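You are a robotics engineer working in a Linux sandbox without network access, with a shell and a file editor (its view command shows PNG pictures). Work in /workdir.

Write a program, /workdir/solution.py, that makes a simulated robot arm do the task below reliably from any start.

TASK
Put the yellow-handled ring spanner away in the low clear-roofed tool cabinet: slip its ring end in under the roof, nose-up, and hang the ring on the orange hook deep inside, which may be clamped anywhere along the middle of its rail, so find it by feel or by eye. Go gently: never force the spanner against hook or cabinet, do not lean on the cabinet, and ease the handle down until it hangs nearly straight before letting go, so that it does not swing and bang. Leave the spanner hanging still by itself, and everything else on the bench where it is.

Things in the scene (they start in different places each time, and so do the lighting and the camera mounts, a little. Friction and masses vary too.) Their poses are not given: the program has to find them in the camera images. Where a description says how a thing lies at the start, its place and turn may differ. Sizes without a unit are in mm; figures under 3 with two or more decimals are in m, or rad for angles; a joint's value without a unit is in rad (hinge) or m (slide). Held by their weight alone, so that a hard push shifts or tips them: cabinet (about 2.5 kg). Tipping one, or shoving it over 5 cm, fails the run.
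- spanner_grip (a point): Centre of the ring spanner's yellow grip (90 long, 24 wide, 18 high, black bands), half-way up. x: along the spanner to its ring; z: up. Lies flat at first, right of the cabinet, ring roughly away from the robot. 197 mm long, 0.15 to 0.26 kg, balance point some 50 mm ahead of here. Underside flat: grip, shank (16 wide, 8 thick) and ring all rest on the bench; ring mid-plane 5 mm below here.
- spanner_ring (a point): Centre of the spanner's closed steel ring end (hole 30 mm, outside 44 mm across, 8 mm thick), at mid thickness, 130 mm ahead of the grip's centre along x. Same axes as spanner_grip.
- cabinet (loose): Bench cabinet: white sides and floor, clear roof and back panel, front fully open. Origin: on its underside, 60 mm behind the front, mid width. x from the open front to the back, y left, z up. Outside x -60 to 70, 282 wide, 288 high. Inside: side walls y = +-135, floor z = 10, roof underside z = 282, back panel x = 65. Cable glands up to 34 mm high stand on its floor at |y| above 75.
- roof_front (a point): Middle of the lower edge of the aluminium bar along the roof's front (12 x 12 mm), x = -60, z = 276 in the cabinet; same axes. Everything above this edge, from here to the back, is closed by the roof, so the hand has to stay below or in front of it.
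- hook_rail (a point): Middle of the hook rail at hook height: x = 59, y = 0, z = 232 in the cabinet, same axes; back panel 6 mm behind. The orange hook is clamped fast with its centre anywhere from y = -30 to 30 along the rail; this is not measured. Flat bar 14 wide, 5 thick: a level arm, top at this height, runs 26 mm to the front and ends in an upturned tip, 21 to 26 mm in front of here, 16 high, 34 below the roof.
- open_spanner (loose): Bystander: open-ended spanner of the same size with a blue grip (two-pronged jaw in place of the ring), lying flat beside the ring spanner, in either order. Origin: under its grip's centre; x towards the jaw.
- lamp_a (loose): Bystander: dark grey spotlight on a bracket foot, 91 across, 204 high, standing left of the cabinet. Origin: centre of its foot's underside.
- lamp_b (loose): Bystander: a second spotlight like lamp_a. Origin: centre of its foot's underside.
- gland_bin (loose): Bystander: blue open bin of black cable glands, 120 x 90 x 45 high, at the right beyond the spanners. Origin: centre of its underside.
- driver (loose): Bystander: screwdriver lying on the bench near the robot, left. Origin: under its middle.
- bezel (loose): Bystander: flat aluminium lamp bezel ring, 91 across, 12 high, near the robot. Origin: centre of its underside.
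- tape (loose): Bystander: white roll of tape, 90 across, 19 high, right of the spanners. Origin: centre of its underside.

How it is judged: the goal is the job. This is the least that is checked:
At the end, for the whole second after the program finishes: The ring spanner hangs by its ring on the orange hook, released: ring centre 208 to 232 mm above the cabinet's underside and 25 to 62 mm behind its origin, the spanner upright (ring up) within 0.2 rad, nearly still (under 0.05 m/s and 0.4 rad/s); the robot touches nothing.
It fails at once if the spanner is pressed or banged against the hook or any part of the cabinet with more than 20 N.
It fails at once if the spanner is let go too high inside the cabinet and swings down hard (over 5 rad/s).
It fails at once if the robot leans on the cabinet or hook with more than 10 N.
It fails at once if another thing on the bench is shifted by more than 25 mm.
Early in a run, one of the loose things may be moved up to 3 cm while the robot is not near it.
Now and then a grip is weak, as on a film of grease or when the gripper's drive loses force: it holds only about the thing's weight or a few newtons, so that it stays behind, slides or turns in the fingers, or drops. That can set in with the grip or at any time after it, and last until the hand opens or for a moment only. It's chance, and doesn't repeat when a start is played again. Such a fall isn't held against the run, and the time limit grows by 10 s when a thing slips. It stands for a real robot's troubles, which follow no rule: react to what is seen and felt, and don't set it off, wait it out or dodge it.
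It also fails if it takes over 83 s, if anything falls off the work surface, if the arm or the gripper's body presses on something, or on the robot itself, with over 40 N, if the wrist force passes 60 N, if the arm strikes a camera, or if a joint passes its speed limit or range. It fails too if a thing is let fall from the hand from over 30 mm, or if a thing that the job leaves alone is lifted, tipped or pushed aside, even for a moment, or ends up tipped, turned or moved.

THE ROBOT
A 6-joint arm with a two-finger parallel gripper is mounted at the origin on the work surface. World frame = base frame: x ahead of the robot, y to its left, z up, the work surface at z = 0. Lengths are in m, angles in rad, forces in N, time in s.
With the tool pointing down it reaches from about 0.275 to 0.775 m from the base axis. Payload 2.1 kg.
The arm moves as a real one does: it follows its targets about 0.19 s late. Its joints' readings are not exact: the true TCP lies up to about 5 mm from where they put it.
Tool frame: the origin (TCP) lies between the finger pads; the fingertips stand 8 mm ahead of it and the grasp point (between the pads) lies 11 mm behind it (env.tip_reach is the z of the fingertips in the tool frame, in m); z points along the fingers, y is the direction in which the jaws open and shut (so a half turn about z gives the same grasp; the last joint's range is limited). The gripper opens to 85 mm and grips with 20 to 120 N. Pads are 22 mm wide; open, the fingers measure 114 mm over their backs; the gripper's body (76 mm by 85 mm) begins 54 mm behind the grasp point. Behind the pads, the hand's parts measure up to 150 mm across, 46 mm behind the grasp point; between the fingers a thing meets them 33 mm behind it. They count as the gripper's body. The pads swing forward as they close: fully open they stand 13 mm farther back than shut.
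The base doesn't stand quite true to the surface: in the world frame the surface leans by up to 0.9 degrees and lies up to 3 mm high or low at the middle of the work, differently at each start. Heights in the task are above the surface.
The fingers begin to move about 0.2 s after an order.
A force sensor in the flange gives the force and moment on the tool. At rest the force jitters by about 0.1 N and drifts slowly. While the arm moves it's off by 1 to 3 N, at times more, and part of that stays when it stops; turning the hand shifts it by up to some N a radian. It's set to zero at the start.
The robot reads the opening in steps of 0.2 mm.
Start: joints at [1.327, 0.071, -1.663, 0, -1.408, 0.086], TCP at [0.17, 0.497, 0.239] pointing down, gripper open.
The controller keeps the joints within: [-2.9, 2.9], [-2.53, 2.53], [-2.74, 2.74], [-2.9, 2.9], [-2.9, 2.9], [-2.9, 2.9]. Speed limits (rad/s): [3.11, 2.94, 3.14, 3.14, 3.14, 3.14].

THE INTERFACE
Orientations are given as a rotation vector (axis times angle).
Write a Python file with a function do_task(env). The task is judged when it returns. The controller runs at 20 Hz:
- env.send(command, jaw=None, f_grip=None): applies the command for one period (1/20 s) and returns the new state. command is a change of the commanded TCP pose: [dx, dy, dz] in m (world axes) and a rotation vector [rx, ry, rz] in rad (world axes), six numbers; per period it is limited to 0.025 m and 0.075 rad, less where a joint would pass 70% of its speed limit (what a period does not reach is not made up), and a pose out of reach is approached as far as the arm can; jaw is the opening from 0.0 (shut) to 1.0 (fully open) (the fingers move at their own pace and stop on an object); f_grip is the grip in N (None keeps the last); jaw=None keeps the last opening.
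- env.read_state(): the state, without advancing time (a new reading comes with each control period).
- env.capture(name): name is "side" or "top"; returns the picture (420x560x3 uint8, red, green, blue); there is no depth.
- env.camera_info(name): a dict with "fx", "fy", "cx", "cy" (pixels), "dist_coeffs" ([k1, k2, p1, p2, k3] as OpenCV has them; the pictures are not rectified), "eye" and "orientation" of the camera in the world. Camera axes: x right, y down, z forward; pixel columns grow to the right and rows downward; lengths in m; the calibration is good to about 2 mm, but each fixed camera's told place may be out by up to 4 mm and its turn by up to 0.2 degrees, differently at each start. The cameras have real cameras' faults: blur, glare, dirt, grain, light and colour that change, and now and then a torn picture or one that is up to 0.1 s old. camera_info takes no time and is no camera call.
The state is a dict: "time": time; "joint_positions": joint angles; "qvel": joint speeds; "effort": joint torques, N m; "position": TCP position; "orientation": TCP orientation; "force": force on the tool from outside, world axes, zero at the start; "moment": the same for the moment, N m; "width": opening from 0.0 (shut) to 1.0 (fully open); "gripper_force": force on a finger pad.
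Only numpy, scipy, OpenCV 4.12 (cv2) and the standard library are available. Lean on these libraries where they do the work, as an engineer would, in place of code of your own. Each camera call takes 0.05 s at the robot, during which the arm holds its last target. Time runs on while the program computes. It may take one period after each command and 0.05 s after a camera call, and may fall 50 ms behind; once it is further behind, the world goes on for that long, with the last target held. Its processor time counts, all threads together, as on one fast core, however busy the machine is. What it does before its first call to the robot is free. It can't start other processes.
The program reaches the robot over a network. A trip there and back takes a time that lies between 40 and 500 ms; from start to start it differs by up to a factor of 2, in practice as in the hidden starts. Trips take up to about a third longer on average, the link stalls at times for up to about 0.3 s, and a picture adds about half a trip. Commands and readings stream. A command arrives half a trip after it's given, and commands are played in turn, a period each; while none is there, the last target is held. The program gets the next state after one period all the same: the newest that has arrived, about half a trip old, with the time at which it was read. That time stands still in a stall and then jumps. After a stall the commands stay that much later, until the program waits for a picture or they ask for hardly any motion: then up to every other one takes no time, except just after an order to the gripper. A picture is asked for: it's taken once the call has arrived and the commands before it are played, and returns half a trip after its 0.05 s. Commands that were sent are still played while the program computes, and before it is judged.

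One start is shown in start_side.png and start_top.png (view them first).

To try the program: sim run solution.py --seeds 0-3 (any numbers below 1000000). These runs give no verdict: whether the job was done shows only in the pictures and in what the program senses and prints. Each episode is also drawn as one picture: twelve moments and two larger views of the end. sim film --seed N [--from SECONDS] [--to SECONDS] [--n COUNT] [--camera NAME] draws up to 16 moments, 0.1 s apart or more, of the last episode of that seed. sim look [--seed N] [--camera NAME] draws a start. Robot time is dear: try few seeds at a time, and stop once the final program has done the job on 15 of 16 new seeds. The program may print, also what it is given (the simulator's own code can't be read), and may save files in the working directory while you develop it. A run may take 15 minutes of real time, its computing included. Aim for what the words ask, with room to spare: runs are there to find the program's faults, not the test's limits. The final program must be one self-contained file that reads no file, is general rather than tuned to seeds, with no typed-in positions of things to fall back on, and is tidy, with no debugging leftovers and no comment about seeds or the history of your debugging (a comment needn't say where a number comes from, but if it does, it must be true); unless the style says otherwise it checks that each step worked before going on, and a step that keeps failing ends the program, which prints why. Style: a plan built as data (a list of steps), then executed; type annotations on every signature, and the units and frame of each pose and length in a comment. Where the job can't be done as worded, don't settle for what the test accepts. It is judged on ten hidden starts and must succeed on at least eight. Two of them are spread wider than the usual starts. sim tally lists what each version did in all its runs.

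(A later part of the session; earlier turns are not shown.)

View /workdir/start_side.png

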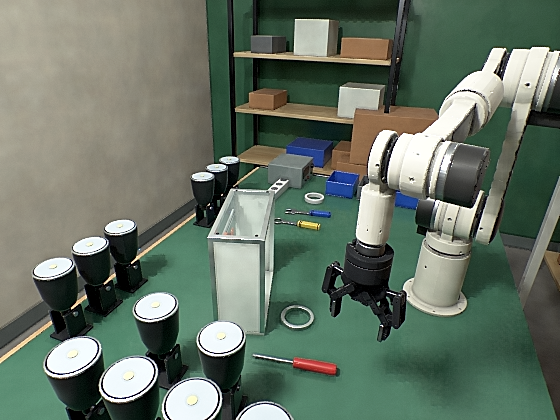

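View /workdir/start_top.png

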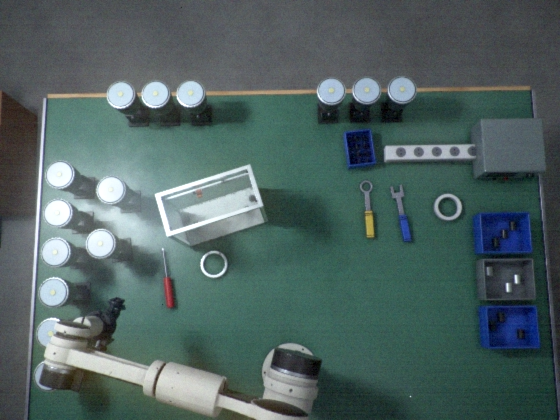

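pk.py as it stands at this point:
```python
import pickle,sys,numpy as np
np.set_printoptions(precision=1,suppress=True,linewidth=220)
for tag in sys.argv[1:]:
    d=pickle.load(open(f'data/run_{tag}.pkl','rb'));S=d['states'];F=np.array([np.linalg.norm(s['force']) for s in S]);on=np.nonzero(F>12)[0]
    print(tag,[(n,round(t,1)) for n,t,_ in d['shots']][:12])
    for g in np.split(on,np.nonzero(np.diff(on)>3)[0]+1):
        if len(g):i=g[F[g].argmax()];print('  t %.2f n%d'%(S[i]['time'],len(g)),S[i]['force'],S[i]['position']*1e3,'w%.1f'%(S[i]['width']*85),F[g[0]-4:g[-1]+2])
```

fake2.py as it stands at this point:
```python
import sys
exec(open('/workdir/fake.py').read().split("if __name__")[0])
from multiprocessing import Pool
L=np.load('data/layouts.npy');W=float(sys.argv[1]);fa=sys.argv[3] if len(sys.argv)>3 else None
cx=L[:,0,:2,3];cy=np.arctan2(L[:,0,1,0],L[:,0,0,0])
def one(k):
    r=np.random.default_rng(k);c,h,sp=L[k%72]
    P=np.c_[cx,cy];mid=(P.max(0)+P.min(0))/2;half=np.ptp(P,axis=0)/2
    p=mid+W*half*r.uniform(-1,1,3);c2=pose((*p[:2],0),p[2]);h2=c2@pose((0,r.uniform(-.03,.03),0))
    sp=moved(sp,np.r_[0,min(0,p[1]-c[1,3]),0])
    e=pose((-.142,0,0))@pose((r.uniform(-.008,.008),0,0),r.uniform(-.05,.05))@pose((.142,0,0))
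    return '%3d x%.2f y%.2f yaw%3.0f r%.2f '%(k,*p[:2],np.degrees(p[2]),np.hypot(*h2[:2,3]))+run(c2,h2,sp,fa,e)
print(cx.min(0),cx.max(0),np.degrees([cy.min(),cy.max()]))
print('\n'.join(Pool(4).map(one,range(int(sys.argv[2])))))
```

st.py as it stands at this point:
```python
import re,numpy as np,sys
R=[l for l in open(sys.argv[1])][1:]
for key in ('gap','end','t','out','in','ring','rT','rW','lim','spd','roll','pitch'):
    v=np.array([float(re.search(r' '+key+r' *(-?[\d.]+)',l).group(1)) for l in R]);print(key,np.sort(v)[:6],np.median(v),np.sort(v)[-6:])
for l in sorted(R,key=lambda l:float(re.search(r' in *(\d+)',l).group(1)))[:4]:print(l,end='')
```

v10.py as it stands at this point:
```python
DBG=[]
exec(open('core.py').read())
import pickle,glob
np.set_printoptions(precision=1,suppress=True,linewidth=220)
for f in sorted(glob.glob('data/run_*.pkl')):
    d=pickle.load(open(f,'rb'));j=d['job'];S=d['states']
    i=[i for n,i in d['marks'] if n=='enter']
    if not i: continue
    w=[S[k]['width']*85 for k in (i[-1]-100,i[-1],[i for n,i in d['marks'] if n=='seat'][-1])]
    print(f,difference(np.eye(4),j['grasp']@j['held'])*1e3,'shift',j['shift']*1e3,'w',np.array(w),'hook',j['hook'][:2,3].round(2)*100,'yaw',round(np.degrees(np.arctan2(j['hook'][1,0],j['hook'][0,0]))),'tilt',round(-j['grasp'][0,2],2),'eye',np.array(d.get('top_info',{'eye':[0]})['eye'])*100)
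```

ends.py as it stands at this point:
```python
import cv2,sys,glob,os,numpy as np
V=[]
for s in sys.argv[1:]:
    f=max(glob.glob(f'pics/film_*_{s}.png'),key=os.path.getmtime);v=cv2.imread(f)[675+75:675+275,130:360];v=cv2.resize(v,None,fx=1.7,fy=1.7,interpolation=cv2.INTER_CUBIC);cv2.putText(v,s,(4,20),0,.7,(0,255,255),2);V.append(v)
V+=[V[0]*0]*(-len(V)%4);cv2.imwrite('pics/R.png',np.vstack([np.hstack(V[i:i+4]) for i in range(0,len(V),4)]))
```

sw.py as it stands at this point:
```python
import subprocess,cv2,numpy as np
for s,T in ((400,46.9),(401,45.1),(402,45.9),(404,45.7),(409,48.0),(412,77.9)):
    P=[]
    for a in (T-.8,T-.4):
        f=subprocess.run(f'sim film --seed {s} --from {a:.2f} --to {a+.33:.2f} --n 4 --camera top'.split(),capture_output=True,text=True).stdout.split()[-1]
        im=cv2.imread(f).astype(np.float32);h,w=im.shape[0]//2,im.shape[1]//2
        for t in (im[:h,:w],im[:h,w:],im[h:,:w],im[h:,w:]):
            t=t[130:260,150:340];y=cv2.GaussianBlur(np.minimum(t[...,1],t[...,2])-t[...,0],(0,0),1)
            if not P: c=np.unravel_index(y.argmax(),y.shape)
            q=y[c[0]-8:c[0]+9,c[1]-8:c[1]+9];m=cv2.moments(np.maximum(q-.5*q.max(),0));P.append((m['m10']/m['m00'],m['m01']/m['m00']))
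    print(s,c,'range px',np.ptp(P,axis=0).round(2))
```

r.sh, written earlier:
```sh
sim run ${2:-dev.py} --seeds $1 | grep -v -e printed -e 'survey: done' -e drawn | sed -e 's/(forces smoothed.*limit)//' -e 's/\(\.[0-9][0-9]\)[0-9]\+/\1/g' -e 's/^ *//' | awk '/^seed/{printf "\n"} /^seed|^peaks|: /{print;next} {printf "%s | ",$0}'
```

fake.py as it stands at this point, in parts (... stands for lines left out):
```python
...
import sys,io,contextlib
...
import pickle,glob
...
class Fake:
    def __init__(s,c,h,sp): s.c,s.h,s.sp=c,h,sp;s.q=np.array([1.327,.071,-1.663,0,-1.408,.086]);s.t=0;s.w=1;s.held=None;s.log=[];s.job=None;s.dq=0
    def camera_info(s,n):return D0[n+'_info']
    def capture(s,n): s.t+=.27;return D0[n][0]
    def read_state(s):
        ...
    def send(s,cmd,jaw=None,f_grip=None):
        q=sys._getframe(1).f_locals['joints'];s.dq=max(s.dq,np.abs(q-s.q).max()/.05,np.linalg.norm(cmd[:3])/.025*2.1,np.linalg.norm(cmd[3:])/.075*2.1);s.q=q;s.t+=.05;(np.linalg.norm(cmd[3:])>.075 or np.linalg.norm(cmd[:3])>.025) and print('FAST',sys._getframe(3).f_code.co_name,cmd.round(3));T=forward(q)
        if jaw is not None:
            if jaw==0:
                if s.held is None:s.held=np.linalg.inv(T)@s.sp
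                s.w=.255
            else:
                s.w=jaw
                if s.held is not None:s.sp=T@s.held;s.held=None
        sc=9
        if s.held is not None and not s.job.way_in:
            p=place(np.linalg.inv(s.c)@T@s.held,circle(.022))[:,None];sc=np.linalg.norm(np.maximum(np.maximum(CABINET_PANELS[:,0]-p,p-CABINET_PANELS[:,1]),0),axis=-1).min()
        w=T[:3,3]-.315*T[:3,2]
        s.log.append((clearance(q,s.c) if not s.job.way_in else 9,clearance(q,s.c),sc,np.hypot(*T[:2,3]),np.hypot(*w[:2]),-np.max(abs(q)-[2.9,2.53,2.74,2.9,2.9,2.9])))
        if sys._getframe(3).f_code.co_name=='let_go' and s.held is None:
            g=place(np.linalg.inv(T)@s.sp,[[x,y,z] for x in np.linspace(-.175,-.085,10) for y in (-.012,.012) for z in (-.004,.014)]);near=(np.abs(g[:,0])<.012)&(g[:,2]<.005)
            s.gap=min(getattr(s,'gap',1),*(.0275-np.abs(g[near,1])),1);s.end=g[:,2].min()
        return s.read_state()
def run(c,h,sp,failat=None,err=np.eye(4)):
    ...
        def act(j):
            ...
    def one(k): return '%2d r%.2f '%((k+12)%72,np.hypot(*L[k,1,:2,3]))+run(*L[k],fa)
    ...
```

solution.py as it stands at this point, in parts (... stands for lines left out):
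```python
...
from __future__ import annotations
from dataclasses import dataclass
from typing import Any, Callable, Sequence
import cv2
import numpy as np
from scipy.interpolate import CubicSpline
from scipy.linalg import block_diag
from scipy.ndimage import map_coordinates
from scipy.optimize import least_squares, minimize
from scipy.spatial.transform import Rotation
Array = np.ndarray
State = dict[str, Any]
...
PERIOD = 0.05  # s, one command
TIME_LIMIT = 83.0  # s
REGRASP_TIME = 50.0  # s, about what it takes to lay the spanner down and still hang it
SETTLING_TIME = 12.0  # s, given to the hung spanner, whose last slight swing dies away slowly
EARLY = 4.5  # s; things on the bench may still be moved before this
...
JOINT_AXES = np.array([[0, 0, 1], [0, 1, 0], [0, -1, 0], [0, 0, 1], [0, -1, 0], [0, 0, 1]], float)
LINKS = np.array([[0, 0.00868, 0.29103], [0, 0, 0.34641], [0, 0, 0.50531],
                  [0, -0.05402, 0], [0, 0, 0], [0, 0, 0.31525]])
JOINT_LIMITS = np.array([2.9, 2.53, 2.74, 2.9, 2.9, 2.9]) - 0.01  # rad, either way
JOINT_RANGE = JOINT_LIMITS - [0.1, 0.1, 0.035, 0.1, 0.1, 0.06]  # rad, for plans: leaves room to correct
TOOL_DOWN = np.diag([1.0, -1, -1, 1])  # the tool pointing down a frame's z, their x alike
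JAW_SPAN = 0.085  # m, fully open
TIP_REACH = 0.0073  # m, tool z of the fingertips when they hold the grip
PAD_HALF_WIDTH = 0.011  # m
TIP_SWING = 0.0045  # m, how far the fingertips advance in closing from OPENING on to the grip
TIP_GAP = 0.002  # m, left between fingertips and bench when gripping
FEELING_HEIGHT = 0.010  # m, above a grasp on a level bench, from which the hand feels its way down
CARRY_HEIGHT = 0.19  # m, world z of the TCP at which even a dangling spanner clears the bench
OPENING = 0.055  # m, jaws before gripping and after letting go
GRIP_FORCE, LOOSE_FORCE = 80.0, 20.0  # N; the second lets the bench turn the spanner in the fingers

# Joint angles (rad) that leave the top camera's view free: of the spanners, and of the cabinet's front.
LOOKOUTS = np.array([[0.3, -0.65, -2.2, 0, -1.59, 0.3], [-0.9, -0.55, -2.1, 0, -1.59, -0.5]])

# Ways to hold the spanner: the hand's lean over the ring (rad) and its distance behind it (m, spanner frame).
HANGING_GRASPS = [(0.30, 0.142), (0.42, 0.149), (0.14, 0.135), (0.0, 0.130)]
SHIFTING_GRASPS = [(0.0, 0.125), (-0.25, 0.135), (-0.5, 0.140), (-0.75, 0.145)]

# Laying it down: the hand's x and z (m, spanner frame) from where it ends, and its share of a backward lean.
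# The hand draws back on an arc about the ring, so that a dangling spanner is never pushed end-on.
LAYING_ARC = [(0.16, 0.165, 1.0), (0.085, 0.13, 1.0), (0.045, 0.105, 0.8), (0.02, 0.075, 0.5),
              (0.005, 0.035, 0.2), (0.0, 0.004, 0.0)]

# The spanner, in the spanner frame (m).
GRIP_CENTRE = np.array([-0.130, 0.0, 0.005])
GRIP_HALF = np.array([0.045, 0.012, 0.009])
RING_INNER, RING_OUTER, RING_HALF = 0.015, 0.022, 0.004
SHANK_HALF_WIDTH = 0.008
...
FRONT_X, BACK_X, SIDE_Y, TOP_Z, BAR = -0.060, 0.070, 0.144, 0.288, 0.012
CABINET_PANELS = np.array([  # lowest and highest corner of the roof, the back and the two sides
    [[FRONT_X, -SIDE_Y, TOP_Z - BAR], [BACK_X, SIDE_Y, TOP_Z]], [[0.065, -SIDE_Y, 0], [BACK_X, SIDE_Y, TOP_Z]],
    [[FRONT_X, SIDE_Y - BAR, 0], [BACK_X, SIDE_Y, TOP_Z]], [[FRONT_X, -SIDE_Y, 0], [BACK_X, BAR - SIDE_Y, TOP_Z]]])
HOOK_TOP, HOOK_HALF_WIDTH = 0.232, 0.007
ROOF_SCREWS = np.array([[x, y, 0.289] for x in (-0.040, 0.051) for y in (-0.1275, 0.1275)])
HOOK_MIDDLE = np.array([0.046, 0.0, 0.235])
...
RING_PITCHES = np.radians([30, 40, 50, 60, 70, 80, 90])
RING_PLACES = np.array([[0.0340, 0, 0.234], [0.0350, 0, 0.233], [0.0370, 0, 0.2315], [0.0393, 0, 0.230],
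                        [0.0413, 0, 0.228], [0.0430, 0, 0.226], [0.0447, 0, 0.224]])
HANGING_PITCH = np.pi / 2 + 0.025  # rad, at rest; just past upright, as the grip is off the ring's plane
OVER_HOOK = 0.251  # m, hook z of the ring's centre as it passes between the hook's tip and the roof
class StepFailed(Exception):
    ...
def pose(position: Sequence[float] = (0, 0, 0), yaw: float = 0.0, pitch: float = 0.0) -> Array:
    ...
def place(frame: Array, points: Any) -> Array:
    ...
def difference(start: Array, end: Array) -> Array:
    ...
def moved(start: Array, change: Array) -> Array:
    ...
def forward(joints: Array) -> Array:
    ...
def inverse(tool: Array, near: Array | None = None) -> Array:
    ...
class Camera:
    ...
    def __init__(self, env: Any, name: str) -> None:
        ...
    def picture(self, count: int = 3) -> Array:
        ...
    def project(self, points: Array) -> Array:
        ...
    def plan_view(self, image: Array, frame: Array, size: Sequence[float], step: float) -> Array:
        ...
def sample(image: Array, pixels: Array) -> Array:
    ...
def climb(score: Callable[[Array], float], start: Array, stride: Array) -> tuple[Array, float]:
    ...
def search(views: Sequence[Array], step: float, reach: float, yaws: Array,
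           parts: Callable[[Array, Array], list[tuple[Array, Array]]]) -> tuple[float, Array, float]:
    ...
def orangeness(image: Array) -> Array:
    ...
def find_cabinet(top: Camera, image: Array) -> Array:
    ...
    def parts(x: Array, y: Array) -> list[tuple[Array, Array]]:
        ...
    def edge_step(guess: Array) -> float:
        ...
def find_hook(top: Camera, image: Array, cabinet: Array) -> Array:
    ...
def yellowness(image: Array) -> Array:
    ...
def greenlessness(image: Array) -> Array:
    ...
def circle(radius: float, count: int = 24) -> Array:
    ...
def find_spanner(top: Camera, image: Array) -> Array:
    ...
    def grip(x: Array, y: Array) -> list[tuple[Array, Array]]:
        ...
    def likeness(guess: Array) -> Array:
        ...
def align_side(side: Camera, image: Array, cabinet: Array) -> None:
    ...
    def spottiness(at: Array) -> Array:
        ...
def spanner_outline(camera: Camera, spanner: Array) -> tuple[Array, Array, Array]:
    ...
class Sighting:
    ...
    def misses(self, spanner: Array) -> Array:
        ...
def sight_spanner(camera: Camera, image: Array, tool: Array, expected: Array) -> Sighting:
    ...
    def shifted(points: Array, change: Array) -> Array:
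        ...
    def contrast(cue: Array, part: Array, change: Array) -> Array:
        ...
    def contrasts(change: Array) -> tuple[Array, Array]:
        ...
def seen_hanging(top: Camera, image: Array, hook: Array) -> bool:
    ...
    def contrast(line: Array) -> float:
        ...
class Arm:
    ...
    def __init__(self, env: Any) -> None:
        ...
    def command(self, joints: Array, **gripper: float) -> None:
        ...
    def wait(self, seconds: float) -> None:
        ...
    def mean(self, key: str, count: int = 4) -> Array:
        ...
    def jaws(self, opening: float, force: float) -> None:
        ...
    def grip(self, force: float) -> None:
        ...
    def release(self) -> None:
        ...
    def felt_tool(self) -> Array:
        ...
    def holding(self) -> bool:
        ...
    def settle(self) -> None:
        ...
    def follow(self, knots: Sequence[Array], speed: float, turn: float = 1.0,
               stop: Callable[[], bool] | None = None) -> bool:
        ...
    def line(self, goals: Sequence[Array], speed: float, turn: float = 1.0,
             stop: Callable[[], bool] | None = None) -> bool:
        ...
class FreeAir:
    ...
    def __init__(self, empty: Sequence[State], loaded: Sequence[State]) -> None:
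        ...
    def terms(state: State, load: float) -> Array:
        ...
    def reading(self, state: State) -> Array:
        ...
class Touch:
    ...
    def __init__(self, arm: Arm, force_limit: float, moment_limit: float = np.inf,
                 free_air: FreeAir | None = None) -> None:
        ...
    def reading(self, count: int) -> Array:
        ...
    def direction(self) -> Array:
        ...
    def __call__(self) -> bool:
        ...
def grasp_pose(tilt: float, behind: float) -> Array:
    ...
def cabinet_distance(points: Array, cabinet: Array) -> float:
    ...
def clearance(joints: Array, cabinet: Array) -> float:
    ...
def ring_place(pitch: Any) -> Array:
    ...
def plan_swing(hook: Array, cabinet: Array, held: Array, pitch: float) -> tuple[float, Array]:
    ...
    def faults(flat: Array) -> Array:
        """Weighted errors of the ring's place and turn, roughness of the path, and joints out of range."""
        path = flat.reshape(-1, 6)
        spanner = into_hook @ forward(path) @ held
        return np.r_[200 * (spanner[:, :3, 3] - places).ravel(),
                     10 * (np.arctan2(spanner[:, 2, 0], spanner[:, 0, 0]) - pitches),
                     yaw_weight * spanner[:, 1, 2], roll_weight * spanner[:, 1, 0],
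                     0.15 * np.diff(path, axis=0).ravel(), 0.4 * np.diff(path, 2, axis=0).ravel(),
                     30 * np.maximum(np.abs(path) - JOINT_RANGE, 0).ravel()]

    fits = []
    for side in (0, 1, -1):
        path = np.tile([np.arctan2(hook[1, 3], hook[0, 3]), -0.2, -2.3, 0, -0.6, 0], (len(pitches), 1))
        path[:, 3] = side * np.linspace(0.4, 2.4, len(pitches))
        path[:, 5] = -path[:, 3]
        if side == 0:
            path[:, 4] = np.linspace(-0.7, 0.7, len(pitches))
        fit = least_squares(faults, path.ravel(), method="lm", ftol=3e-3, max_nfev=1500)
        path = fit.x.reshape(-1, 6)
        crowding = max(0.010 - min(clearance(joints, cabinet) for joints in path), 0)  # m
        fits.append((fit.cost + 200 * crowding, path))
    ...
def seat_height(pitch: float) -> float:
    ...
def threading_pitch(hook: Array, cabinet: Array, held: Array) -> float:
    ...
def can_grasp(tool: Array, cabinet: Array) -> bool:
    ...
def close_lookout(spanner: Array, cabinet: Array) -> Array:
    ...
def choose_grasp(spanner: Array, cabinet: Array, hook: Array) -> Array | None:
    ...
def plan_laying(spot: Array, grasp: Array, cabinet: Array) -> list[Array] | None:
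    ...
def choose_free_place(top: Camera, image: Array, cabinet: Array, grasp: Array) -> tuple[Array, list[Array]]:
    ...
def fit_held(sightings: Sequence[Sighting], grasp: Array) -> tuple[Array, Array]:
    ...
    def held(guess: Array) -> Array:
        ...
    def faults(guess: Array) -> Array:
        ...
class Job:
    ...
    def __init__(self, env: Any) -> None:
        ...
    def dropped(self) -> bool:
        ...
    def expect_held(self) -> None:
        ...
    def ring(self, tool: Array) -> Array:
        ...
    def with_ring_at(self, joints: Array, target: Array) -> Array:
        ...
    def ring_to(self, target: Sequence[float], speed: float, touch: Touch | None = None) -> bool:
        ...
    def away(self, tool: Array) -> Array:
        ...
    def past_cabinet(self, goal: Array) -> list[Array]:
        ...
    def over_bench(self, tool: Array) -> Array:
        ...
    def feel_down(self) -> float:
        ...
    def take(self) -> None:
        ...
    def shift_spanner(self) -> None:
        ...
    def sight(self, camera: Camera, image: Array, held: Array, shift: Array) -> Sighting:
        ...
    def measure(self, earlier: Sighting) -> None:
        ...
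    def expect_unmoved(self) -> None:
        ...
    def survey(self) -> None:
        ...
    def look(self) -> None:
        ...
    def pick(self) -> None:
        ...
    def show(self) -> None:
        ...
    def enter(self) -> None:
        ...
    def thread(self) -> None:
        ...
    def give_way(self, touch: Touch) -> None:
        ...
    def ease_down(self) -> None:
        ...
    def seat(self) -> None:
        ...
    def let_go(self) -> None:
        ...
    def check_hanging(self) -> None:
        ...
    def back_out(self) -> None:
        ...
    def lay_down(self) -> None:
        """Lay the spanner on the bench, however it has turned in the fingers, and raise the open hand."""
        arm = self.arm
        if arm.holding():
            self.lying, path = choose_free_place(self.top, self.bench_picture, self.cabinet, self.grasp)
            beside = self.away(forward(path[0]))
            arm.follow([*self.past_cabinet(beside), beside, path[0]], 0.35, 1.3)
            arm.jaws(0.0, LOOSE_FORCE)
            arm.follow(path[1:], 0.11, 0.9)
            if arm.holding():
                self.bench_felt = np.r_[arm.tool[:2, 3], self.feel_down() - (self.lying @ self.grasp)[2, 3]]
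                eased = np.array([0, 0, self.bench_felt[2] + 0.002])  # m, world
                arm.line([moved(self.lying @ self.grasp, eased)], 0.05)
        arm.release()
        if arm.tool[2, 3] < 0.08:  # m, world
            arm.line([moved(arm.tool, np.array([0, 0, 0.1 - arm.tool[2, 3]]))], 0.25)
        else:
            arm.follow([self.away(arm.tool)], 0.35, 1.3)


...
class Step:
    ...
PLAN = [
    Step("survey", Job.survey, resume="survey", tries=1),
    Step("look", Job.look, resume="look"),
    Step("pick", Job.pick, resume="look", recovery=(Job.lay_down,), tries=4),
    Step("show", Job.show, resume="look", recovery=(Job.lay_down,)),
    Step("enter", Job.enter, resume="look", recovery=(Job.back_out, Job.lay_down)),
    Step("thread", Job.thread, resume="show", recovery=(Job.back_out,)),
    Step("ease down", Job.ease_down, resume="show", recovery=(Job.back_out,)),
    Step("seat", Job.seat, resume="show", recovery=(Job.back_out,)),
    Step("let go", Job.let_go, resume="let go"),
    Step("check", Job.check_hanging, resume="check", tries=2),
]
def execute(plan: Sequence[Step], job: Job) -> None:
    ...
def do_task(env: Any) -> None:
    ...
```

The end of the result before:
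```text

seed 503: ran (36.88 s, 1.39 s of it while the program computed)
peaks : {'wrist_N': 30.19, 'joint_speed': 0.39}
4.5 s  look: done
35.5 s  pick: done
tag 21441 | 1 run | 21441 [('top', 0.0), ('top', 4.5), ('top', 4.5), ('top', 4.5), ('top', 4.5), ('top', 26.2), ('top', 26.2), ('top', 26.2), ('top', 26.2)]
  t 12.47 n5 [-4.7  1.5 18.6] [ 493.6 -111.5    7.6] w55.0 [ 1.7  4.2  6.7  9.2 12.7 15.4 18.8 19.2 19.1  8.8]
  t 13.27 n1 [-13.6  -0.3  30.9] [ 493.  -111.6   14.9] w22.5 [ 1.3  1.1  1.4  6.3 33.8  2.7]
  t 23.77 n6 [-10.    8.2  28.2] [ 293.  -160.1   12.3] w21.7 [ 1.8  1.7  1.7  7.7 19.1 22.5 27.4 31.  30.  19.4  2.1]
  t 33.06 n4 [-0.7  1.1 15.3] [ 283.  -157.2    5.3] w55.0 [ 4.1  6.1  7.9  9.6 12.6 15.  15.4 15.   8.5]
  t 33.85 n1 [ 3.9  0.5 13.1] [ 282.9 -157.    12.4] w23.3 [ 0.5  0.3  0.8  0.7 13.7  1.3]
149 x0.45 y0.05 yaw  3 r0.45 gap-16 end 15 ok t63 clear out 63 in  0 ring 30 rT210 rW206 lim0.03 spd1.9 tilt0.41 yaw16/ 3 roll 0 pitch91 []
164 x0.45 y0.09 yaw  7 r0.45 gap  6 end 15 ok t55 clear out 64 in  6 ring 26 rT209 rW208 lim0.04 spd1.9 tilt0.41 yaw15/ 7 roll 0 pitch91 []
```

```bash
cd /workdir && sh r.sh 500,405 | tee o.txt; python3 pk.py $(grep -o 'tag [0-9]*' o.txt | cut -c5-)
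```

```text

seed 500: ran (38.46 s, 1.32 s of it while the program computed)
peaks : {'wrist_N': 45.09, 'joint_speed': 0.39}
6.2 s  look: done
37.0 s  pick: done
tag 23264 | 
seed 405: ran (38.79 s, 0.78 s of it while the program computed)
peaks : {'wrist_N': 46.66, 'joint_speed': 0.4}
4.5 s  look: done
37.3 s  pick: done
tag 22673 | 2 run | 23264 [('top', 0.0), ('top', 4.5), ('top', 4.5), ('top', 6.2), ('top', 6.2), ('top', 27.0), ('top', 27.0), ('top', 27.0), ('top', 27.0)]
  t 13.63 n7 [-5.3  4.4 25.4] [ 391.2 -117.9    8. ] w55.0 [ 3.6  5.5  7.7 10.1 12.6 17.2 20.6 23.5 26.3 25.9 19.8  7.4]
  t 24.10 n8 [-13.4  13.   42.9] [ 286.8 -238.6   16.7] w21.7 [ 4.1  3.9  3.5  4.9 19.2 20.9 26.3 32.5 40.3 46.8 44.5 29.9  5.7]
  t 34.64 n6 [ 5.   5.2 18.6] [ 277.9 -239.7    9.4] w55.0 [ 4.4  6.2  8.9 10.3 12.5 15.1 18.3 19.6 20.  19.8  9.8]
  t 35.45 n1 [10.3  4.4 17.7] [ 277.7 -239.1   17. ] w21.7 [ 3.1  3.   3.1  3.  20.9  3.5]
22673 [('top', 0.0), ('top', 4.5), ('top', 4.5), ('top', 4.5), ('top', 4.5), ('top', 28.4), ('top', 28.4), ('top', 28.4), ('top', 28.4)]
  t 13.17 n7 [-5.8  3.  22.2] [ 458.8 -216.     5.8] w55.0 [ 2.3  5.   7.3  9.7 13.5 16.8 18.9 22.8 23.1 23.2 18.6  1.6]
  t 13.88 n1 [-3.6  4.1 16.4] [ 458.2 -215.9   13. ] w23.4 [ 1.4  1.3  3.6  1.8 17.3  1.8]
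  t 25.69 n8 [-5.3 19.6 41.8] [ 205.7 -262.3   10. ] w21.9 [ 3.3  2.9  2.3  3.3 17.  21.1 30.6 34.7 42.2 46.5 46.4 17.   2.4]
  t 34.94 n7 [ 0.6 -1.  21.1] [ 202.4 -272.8    2.9] w55.0 [ 3.7  5.   7.1 10.3 12.9 15.1 18.2 19.5 21.2 20.8 15.7  3.3]
  t 35.72 n1 [ 5.2 -3.4 21.1] [ 202.2 -272.6   10.6] w21.9 [ 2.3  2.5  2.3  4.5 22.   3.4]
```

```bash
cd /workdir && python3 - <<'E'
import pickle,numpy as np
np.set_printoptions(precision=1,suppress=True,linewidth=220)
for tag,t0,t1,k in ((23264,15,25,10),(24742,16,25,10),(22853,21,28,8),(22861,37,39,3),(22976,14.5,27,14)):
    d=pickle.load(open(f'data/run_{tag}.pkl','rb'));S=[s for s in d['states'] if t0<s['time']<t1][::k]
    print(tag,'w',np.array([s['width']*85 for s in S]),'\n   F',np.array([s['gripper_force'] for s in S]),'\n   z',np.array([s['position'][2]*1e3 for s in S]).round())
d=pickle.load(open('data/run_23264.pkl','rb'))
for s in d['states']:
    if 23.4<s['time']<24.6:print('%.2f'%s['time'],s['position'][2]*1e3//.01/100,s['force'],s['moment']*10,s['gripper_force']//1)
E
```

```text
23264 w [21.7 21.7 21.7 21.7 21.7 21.7 21.7 21.7 21.7 21.7 21.7 21.7 21.7 21.7 21.7 21.7 21.7 21.7 21.7 48.6] 
   F [78.2 78.1 78.2 78.1 78.2 78.2 78.2 78.1 78.1 78.2 78.2 78.2 78.1 78.1 78.1 78.1 78.1 78.1 83.8  0. ] 
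   z [ 17.  88. 186. 193. 195. 190. 187. 184. 163. 139.  99.  48.  27.  26.  23.  21.  19.  17.  17.  19.]
24742 w [23.1 22.9 22.9 22.9 22.9 22.9 22.9 22.9 22.9 22.9 22.9 22.9 22.9 22.9 22.9 22.9 22.9 22.3] 
   F [71.7 71.7 71.7 71.7 71.7 71.7 71.7 71.8 71.8 71.8 71.8 71.7 71.7 71.7 71.7 71.7 39.4 62.2] 
   z [ 18.  19.  89. 177. 193. 202. 172. 179. 199. 173. 127.  78.  31.  27.  25.  22.  19.  21.]
22853 w [21.  21.  21.  21.  21.  21.  21.  21.  21.  21.  21.  21.  21.  21.  21.2 21.2] 
   F [79.8 79.8 79.8 79.8 79.8 79.8 79.8 79.8 79.8 79.8 79.8 79.8 79.8 80.2 84.7 81. ] 
   z [206. 206. 193. 192. 190. 192. 187. 188. 180. 158. 134. 104.  65.  28.  25.  26.]
22861 w [21.9 21.9 21.9 21.9 21.9 21.9 21.9 23.1 23.6 23.6 23.6 23.6 23.6 23.6] 
   F [78.5 78.5 78.5 78.5 78.5 78.5 78.5 36.1  9.9  9.9  9.9  9.9  9.9  9.9] 
   z [179. 180. 180. 180. 180. 180. 180. 179. 178. 177. 174. 172. 171. 169.]
22976 w [21.7 23.6 23.6 23.6 23.6 23.6 23.6 23.6 23.6 23.6 23.6 23.6 23.6 23.6 23.6 23.6 23.6 55. ] 
   F [77.5  8.8  9.9  9.9  9.9  9.9  9.9  9.9 10.  10.   9.9 10.  10.   8.3  7.5  7.3  8.2  0. ] 
   z [189. 191. 192. 190. 202. 206. 174. 189. 190. 214. 191. 182. 145. 113.  42.  23.  21.  24.]
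23.46 18.16 [ 3.7  1.  -1.9] [-0.1  4.2  1.3] 78.0
23.50 17.99 [ 3.7  0.9 -1.4] [-0.2  4.2  1.3] 78.0
23.55 17.79 [ 3.7  1.2 -1.7] [-0.2  4.2  1.2] 78.0
23.60 17.59 [ 3.6  1.2 -1.6] [-0.1  4.   1.2] 78.0
23.66 17.36 [ 3.7  1.2 -1.2] [-0.2  3.9  1.3] 78.0
23.71 17.18 [ 3.5  1.1 -1.2] [-0.2  3.8  1.4] 78.0
23.75 17.02 [ 3.   1.5 -1. ] [-0.2  3.6  1.4] 78.0
23.81 16.8 [1.7 2.3 4. ] [1.1 4.1 1.7] 78.0
23.86 16.75 [-1.   4.6 18.6] [4.9 3.  2.4] 80.0
23.90 16.74 [-2.1  5.4 20. ] [6.2 4.2 2.6] 80.0
23.95 16.73 [-4.7  6.8 25. ] [8.1 6.1 2.9] 81.0
24.00 16.7 [-7.4  8.2 30.5] [11.1  8.8  3.5] 82.0
24.05 16.68 [-10.6  10.5  37.5] [15.3 11.3  4.4] 83.0
24.10 16.66 [-13.4  13.   42.9] [18.8 14.1  5.3] 84.0
24.16 16.67 [-11.8  12.2  41.1] [17.6 12.6  5.1] 83.0
24.21 16.72 [-7.6  8.5 27.7] [11.7 10.8  3.6] 82.0
24.24 16.79 [-0.4  3.1  4.7] [3.  8.1 2. ] 79.0
24.31 17.1 [ 4.6  1.1 -1.4] [-0.2  2.6  1.7] 78.0
24.34 17.38 [ 3.9  1.3 -2.2] [-0.2  3.4  1.2] 78.0
24.39 17.86 [ 3.8  1.  -2.2] [0.  4.3 1.3] 78.0
24.46 18.45 [ 3.8  1.  -2.3] [-0.   4.2  1.3] 78.0
24.49 18.64 [ 3.2  1.1 -0.7] [0.3 2.8 1.8] 2.0
24.54 18.88 [4.1 1.1 0.4] [-0.1  2.   1.3] 0.0
```

```bash
cd /workdir && python3 - <<'E'
s=open('solution.py').read()
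def rep(a,b):
    global s
    assert s.count(a)==1,a;s=s.replace(a,b)
rep("GRIP_FORCE, LOOSE_FORCE = 80.0, 20.0  # N; the second lets the bench turn the spanner in the fingers",
"GRIP_FORCE = 80.0  # N\nLOOSE_OPENING = 0.0236  # m, jaws that still carry the spanner but let it slide and turn against the bench")
rep("(0.005, 0.035, 0.2), (0.0, 0.004, 0.0)]","(0.003, 0.017, 0.05), (0.0, 0.002, 0.0)]")
rep('''            arm.jaws(0.0, LOOSE_FORCE)
            arm.follow(path[1:], 0.11, 0.9)
''','''            arm.follow(path[1:-1], 0.11, 0.9)
            arm.jaws(LOOSE_OPENING, GRIP_FORCE)
            arm.follow(path[-1:], 0.04, 0.9)
''')
rep("200 * crowding","400 * crowding")
open('solution.py','w').write(s)
s=open('fake.py').read().replace("if s.held is not None:s.sp=T@s.held;s.held=None","if s.held is not None and jaw>.3:s.sp=T@s.held;s.held=None");open('fake.py','w').write(s)
E
OMP_NUM_THREADS=1 python3 fake2.py 1.3 200 > f2.txt; grep -c ' ok ' f2.txt; grep -v ' ok .*\[\]' f2.txt | cut -c1-330; python3 st.py f2.txt | head -5
cat solution.py src/z_dev.py src/h_stop.py > dev.py; sh r.sh 500 | tee o.txt; python3 pk.py $(grep -o 'tag [0-9]*' o.txt | cut -c5-)
(cat solution.py src/z_dev.py src/h_inj.py; echo "INJ=('show',0.3,1.2,23.6)") > injE.py; sh r.sh 21 injE.py | tee o.txt; python3 pk.py $(grep -o 'tag [0-9]*' o.txt | cut -c5-)
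```

```text
200
[ 0.45633019 -0.00100126] [0.65810683 0.29085463] [ 0.21794165 21.37683837]
127 x0.44 y0.03 yaw  5 r0.44 gap 12 end 16 ok t80 clear out 38 in 15 ring 24 rT201 rW178 lim0.03 spd1.9 tilt0.41 yaw17/ 7 roll 0 pitch91 [' 22.4 s  show: the arm cannot bring the spanner upright at the hook']
149 x0.45 y0.05 yaw  3 r0.45 gap 10 end 15 ok t80 clear out 24 in 16 ring 27 rT208 rW206 lim0.03 spd1.9 tilt0.41 yaw17/ 3 roll 0 pitch91 [' 21.7 s  show: the arm cannot bring the spanner upright at the hook']
gap [ 4.  6.  9.  9. 10. 10.] 15.0 [15. 15. 15. 15. 15. 15.]
end [13. 15. 15. 15. 15. 16.] 28.0 [40. 40. 41. 41. 44. 44.]
t [50. 50. 50. 50. 50. 50.] 52.0 [68. 68. 69. 69. 80. 80.]
out [22. 23. 24. 27. 29. 30.] 141.5 [179. 179. 184. 184. 184. 184.]
in [ 6. 12. 12. 12. 12. 12.] 14.0 [21. 21. 22. 22. 24. 24.]

seed 500: ran (38.83 s, 1.88 s of it while the program computed)
peaks : {'wrist_N': 26.0, 'joint_speed': 0.39}
6.3 s  look: done
37.4 s  pick: done
tag 23264 | 1 run | 23264 [('top', 0.0), ('top', 4.5), ('top', 4.5), ('top', 6.3), ('top', 6.3), ('top', 27.3), ('top', 27.3), ('top', 27.3), ('top', 27.3)]
  t 14.04 n7 [-5.5  4.4 25.4] [ 391.3 -117.9    8. ] w55.0 [ 3.7  4.6  7.3  9.5 13.7 16.8 20.6 24.2 26.3 25.8 14.7  3.1]
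  t 24.48 n7 [-1.4  6.6 21.4] [ 286.8 -238.5   16.4] w23.6 [ 3.4  3.2  3.3 10.1 12.4 14.7 19.5 20.7 19.4 22.4 20.1  3.9]
  t 34.99 n5 [ 5.4  4.2 17.2] [ 277.7 -239.5    9.4] w55.0 [ 3.5  6.6  8.4  9.8 13.5 15.7 18.2 18.5 17.6  9. ]
  t 35.83 n1 [ 9.6  4.9 18.5] [ 277.5 -238.9   17.1] w21.7 [ 3.1  3.1  3.3 10.3 21.4  3.8]

seed 21: ran (81.03 s, 1.66 s of it while the program computed)
peaks : {'wrist_N': 17.53, 'joint_speed': 0.44}
4.5 s  look: done
14.8 s  pick: done
INJECT at 15.0 | 18.5 s  show: the spanner has turned in the fingers
28.9 s  look: done
37.7 s  pick: done
44.2 s  show: done
peak dF 2.5 [ 1.86  1.49 -0.85] w 21.2 | 47.3 s  enter: done
peak dF 1.9 [1.01 0.02 1.56] w 21.2 | 52.3 s  thread: done
peak dF 5.5 [-4.26  0.67 -3.34] w 21.2 | 63.2 s  ease down: done
peak dF 2.3 [ 0.24 -0.19  2.24] w 21.2 | 64.2 s  seat: done
peak dF 2.7 [1.84 0.4  2.  ] w 55.0 | 67.0 s  let go: done
79.0 s  check: done
tag 26915 | 1 run | 26915 [('top', 0.0), ('top', 4.5), ('top', 4.5), ('top', 4.5), ('top', 4.5), ('top', 18.0), ('top', 18.0), ('top', 28.9), ('top', 28.9), ('top', 28.9), ('top', 28.9), ('top', 40.9)]
  t 12.47 n5 [-0.   2.1 17.8] [ 482.4 -168.1   10.2] w55.0 [ 6.3  8.3 10.  11.8 13.8 16.1 17.9 17.9 17.6 10. ]
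  t 13.17 n1 [ 0.  -3.2 16.8] [ 482.1 -168.2   17.3] w22.5 [ 1.1  1.3  1.3  2.8 17.1  2.1]
  t 26.12 n3 [-2.6  2.1 15.2] [ 267.6 -336.9   22.2] w23.6 [ 7.2  8.2  8.5 10.6 14.3 15.5 14.7  5.8]
  t 35.38 n5 [-1.  -1.1 15.7] [ 268.1 -344.2   14.5] w55.0 [ 4.7  6.2  7.5 11.2 12.9 15.5 15.8 15.7 14.1  2.1]
  t 36.17 n1 [ 0.4 -2.1 15.8] [ 267.9 -343.8   21.4] w23.3 [ 1.7  1.6  1.9  1.7 15.9  2. ]
```

```bash
cd /workdir && python3 v10.py | grep -e 26915; python3 v11.py 26915 | grep ' 0 ' | cut -c1-60; python3 - <<'E'
import pickle,numpy as np
np.set_printoptions(precision=1,suppress=True,linewidth=220)
d=pickle.load(open('data/run_26915.pkl','rb'));S=[s for s in d['states'] if 35.9<s['time']<47][::6]
print(np.array([s['width']*85 for s in S]),np.array([s['gripper_force'] for s in S]))
E
```

View /workdir/pics/R.png

```text
data/run_26915.pkl [  5.6  -0.5 -14.1   0.1  99.9  -3. ] shift [ 5.   3.2 -5.2] w [21.2 21.2 21.2] hook [63. 23.] yaw 2 tilt 0.3 eye [ 26.9   2.3 178.5]
top 0 [-3.45 -1.44 -2.08  0.52  0.19] [-3.44 -1.44 -2.08  0.
top 0 [-4.49 -0.28 -0.6   0.49  0.13] [-4.49 -0.28 -0.6   0.
side 0 [-4.84 -7.1  -2.56  0.67  0.26] [-4.83 -7.1  -2.55  0
[55.  21.7 21.7 21.7 21.2 21.2 21.2 21.2 21.2 21.2 21.2 21.2 21.2 21.2 21.2 21.2 21.2 21.2 21.2 21.2 21.2 21.2 21.2 21.2 21.2 21.2 21.2 21.2 21.2 21.2 21.2 21.2] [ 0.  78.4 78.5 78.4 79.9 79.9 79.9 79.9 79.9 79.9 79.9 79.9 79.9 79.9 79.9 79.9 79.9 79.9 79.9 79.9 79.9 80.  80.  79.9 79.9 79.9 79.9 79.9 80.  80.  80.  80. ]
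```

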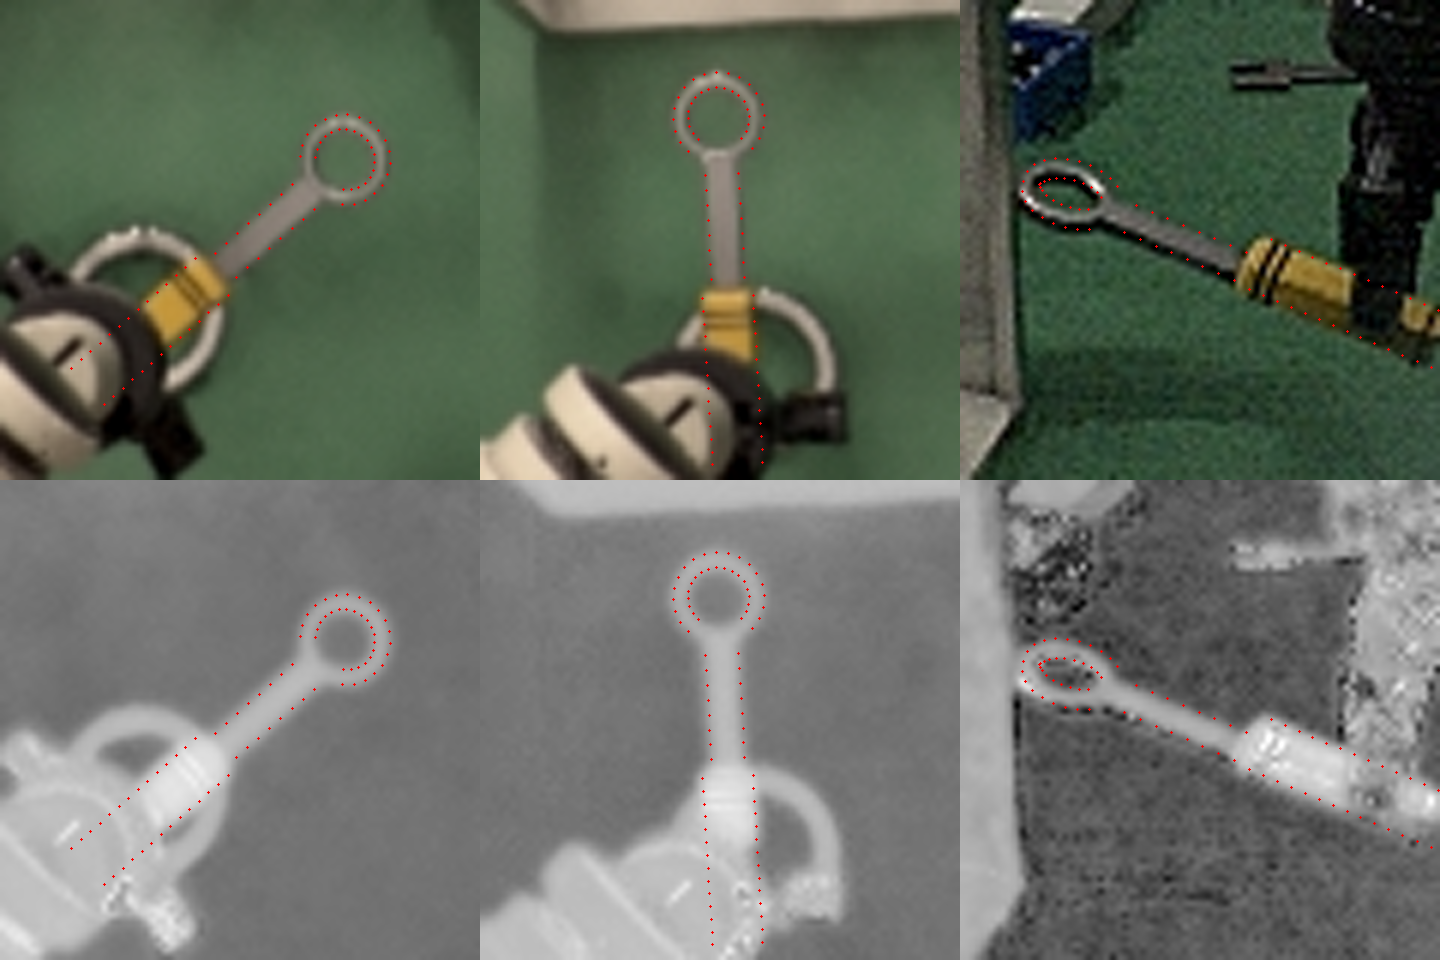

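```bash
cd /workdir && awk 'length>120' solution.py; grep -c LOOSE_FORCE solution.py; md5sum solution.py; sim run solution.py --seeds 600-605 | grep -v -e ': done$' -e printed -e drawn | sed 's/(forces.*limit)//'
```

```text
0
6f5ff13adf95f912913bc9cc6bf22466  solution.py
seed 600: ran (56.48 s, 1.61 s of it while the program computed)
  peaks : {'wrist_N': 14.82, 'joint_speed': 0.42}
    The spanner hangs on the hook.
seed 601: ran (54.23 s, 1.19 s of it while the program computed)
  peaks : {'wrist_N': 17.24, 'joint_speed': 0.4}
    The spanner hangs on the hook.
seed 602: ran (56.54 s, 0.96 s of it while the program computed)
  peaks : {'wrist_N': 14.62, 'joint_speed': 0.4}
    The spanner hangs on the hook.
seed 603: ran (80.53 s, 1.68 s of it while the program computed)
  peaks : {'wrist_N': 17.16, 'joint_speed': 0.41}
     24.3 s  show: the spanner has left the fingers
    The spanner hangs on the hook.
seed 604: ran (54.36 s, 0.58 s of it while the program computed)
  peaks : {'wrist_N': 15.71, 'joint_speed': 0.42}
    The spanner hangs on the hook.
seed 605: ran (55.68 s, 0.93 s of it while the program computed)
  peaks : {'wrist_N': 18.61, 'joint_speed': 0.44}
    The spanner hangs on the hook.
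6 run
```

```bash
cd /workdir && sim run solution.py --seeds 606-610 | grep -v -e ': done$' -e printed -e drawn | sed 's/(forces.*limit)//'
```

```text
seed 606: ran (55.3 s, 1.09 s of it while the program computed)
  peaks : {'wrist_N': 12.03, 'joint_speed': 0.41}
    The spanner hangs on the hook.
seed 607: ran (57.15 s, 1.17 s of it while the program computed)
  peaks : {'wrist_N': 15.49, 'joint_speed': 0.42}
    The spanner hangs on the hook.
seed 608: ran (57.25 s, 1.12 s of it while the program computed)
  peaks : {'wrist_N': 18.42, 'joint_speed': 0.42}
    The spanner hangs on the hook.
seed 609: ran (54.48 s, 1.07 s of it while the program computed)
  peaks : {'wrist_N': 16.07, 'joint_speed': 0.41}
    The spanner hangs on the hook.
seed 610: ran (55.76 s, 0.99 s of it while the program computed)
  peaks : {'wrist_N': 15.74, 'joint_speed': 0.41}
    The spanner hangs on the hook.
5 run
```

```bash
cd /workdir && sim run solution.py --seeds 611-615 | grep -v -e ': done$' -e printed -e drawn | sed 's/(forces.*limit)//'; python3 ends.py $(seq 600 615); sim tally | tail -9
```

View /workdir/pics/R.png

```text
seed 611: ran (69.88 s, 2.81 s of it while the program computed)
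  peaks : {'wrist_N': 15.88, 'joint_speed': 0.42}
     16.9 s  show: the spanner has left the fingers
    The spanner hangs on the hook.
seed 612: stopped at 83.00 s: out of time (83.0 s, 3.77 s of it while the program computed)
  peaks : {'wrist_N': 23.67, 'joint_speed': 0.41}
     27.1 s  enter: the spanner has moved in the fingers
     58.2 s  enter: the spanner has moved in the fingers
seed 613: ran (80.66 s, 2.44 s of it while the program computed)
  peaks : {'wrist_N': 21.94, 'joint_speed': 0.41}
     22.0 s  show: the spanner sits askew in the fingers
    The spanner hangs on the hook.
seed 614: ran (76.89 s, 2.05 s of it while the program computed)
  peaks : {'wrist_N': 23.12, 'joint_speed': 0.4}
    The spanner hangs on the hook.
seed 615: ran (81.03 s, 1.48 s of it while the program computed)
  peaks : {'wrist_N': 26.12, 'joint_speed': 0.4}
     33.1 s  pick: the spanner has left the fingers
    The spanner hangs on the hook.
5 run
version 18, solution.py: 6 runs, on seeds 200-205; peak wrist force 17 N, highest fall 0 mm, largest shift of a thing to be left alone 0 mm
version 19, dev.py: 1 runs, on seeds 204; peak wrist force 15 N, highest fall 0 mm, largest shift of a thing to be left alone 0 mm
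version 20, solution.py: 12 runs, on seeds 204,300-310; peak wrist force 60 N, highest fall 16 mm, largest shift of a thing to be left alone 0 mm
version 21, solution.py: 17 runs, on seeds 308,400-415; peak wrist force 41 N, highest fall 2 mm, largest shift of a thing to be left alone 0 mm
version 22, solution.py: 5 runs, on seeds 500-504; peak wrist force 50 N, highest fall 0 mm, largest shift of a thing to be left alone 0 mm
version 23, dev.py: 3 runs, on seeds 405,500,503; peak wrist force 47 N, highest fall 0 mm, largest shift of a thing to be left alone 0 mm
version 24, dev.py: 1 runs, on seeds 500; peak wrist force 26 N, highest fall 0 mm, largest shift of a thing to be left alone 0 mm
version 25, injE.py: 1 runs, on seeds 21; peak wrist force 18 N, highest fall 4 mm, largest shift of a thing to be left alone 0 mm
version 26, solution.py as it stands: 16 runs, on seeds 600-615; peak wrist force 26 N, highest fall 88 mm, largest shift of a thing to be left alone 0 mm
```

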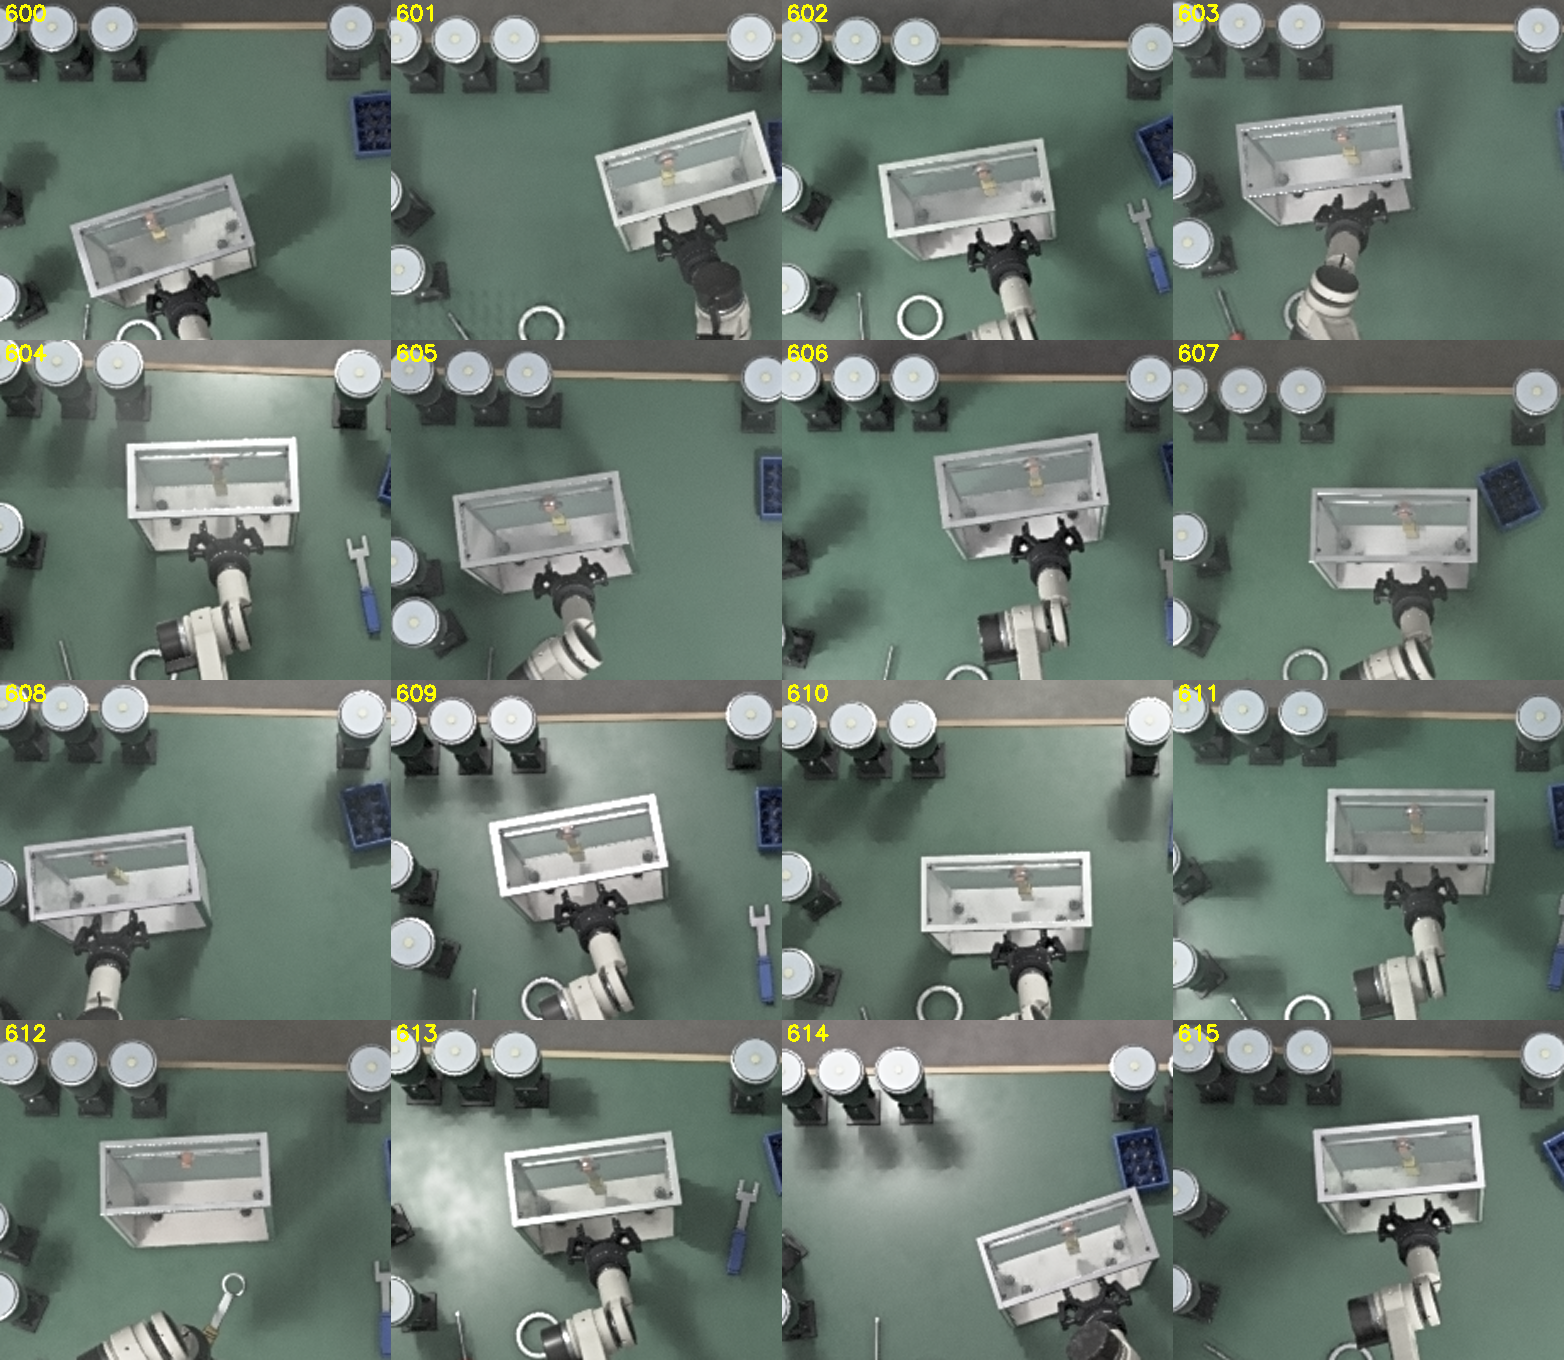

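```bash
cd /workdir && cp $(sim film --seed 612 --from 24 --to 27 --n 4 --camera side | awk '{print $NF}') pics/S.png; sed -i 's/for s,T in (.*/for s,T in ((601,54.2),(605,55.6),(607,57.1),(610,55.7),(603,80.5),(613,80.6),(615,81.0)):/' sw.py; python3 sw.py; md5sum solution.py
```

View /workdir/pics/S.png

```text
601 (np.int64(48), np.int64(142)) range px [0.04 0.05]
605 (np.int64(52), np.int64(79)) range px [0.06 0.08]
607 (np.int64(56), np.int64(119)) range px [0.14 0.14]
610 (np.int64(68), np.int64(123)) range px [0.13 0.36]
603 (np.int64(35), np.int64(84)) range px [0.06 0.09]
613 (np.int64(41), np.int64(100)) range px [0.09 0.11]
615 (np.int64(30), np.int64(119)) range px [0.18 0.35]
6f5ff13adf95f912913bc9cc6bf22466  solution.py
```

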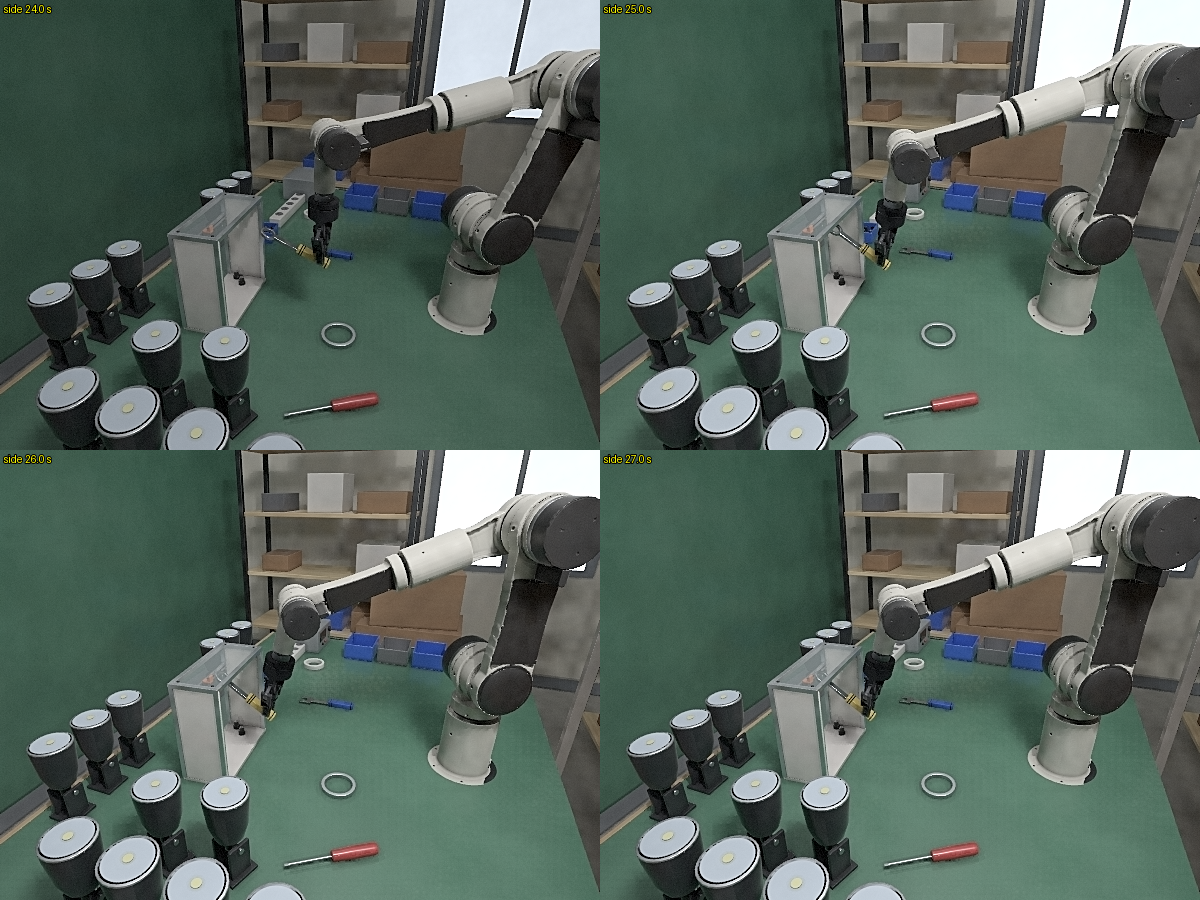

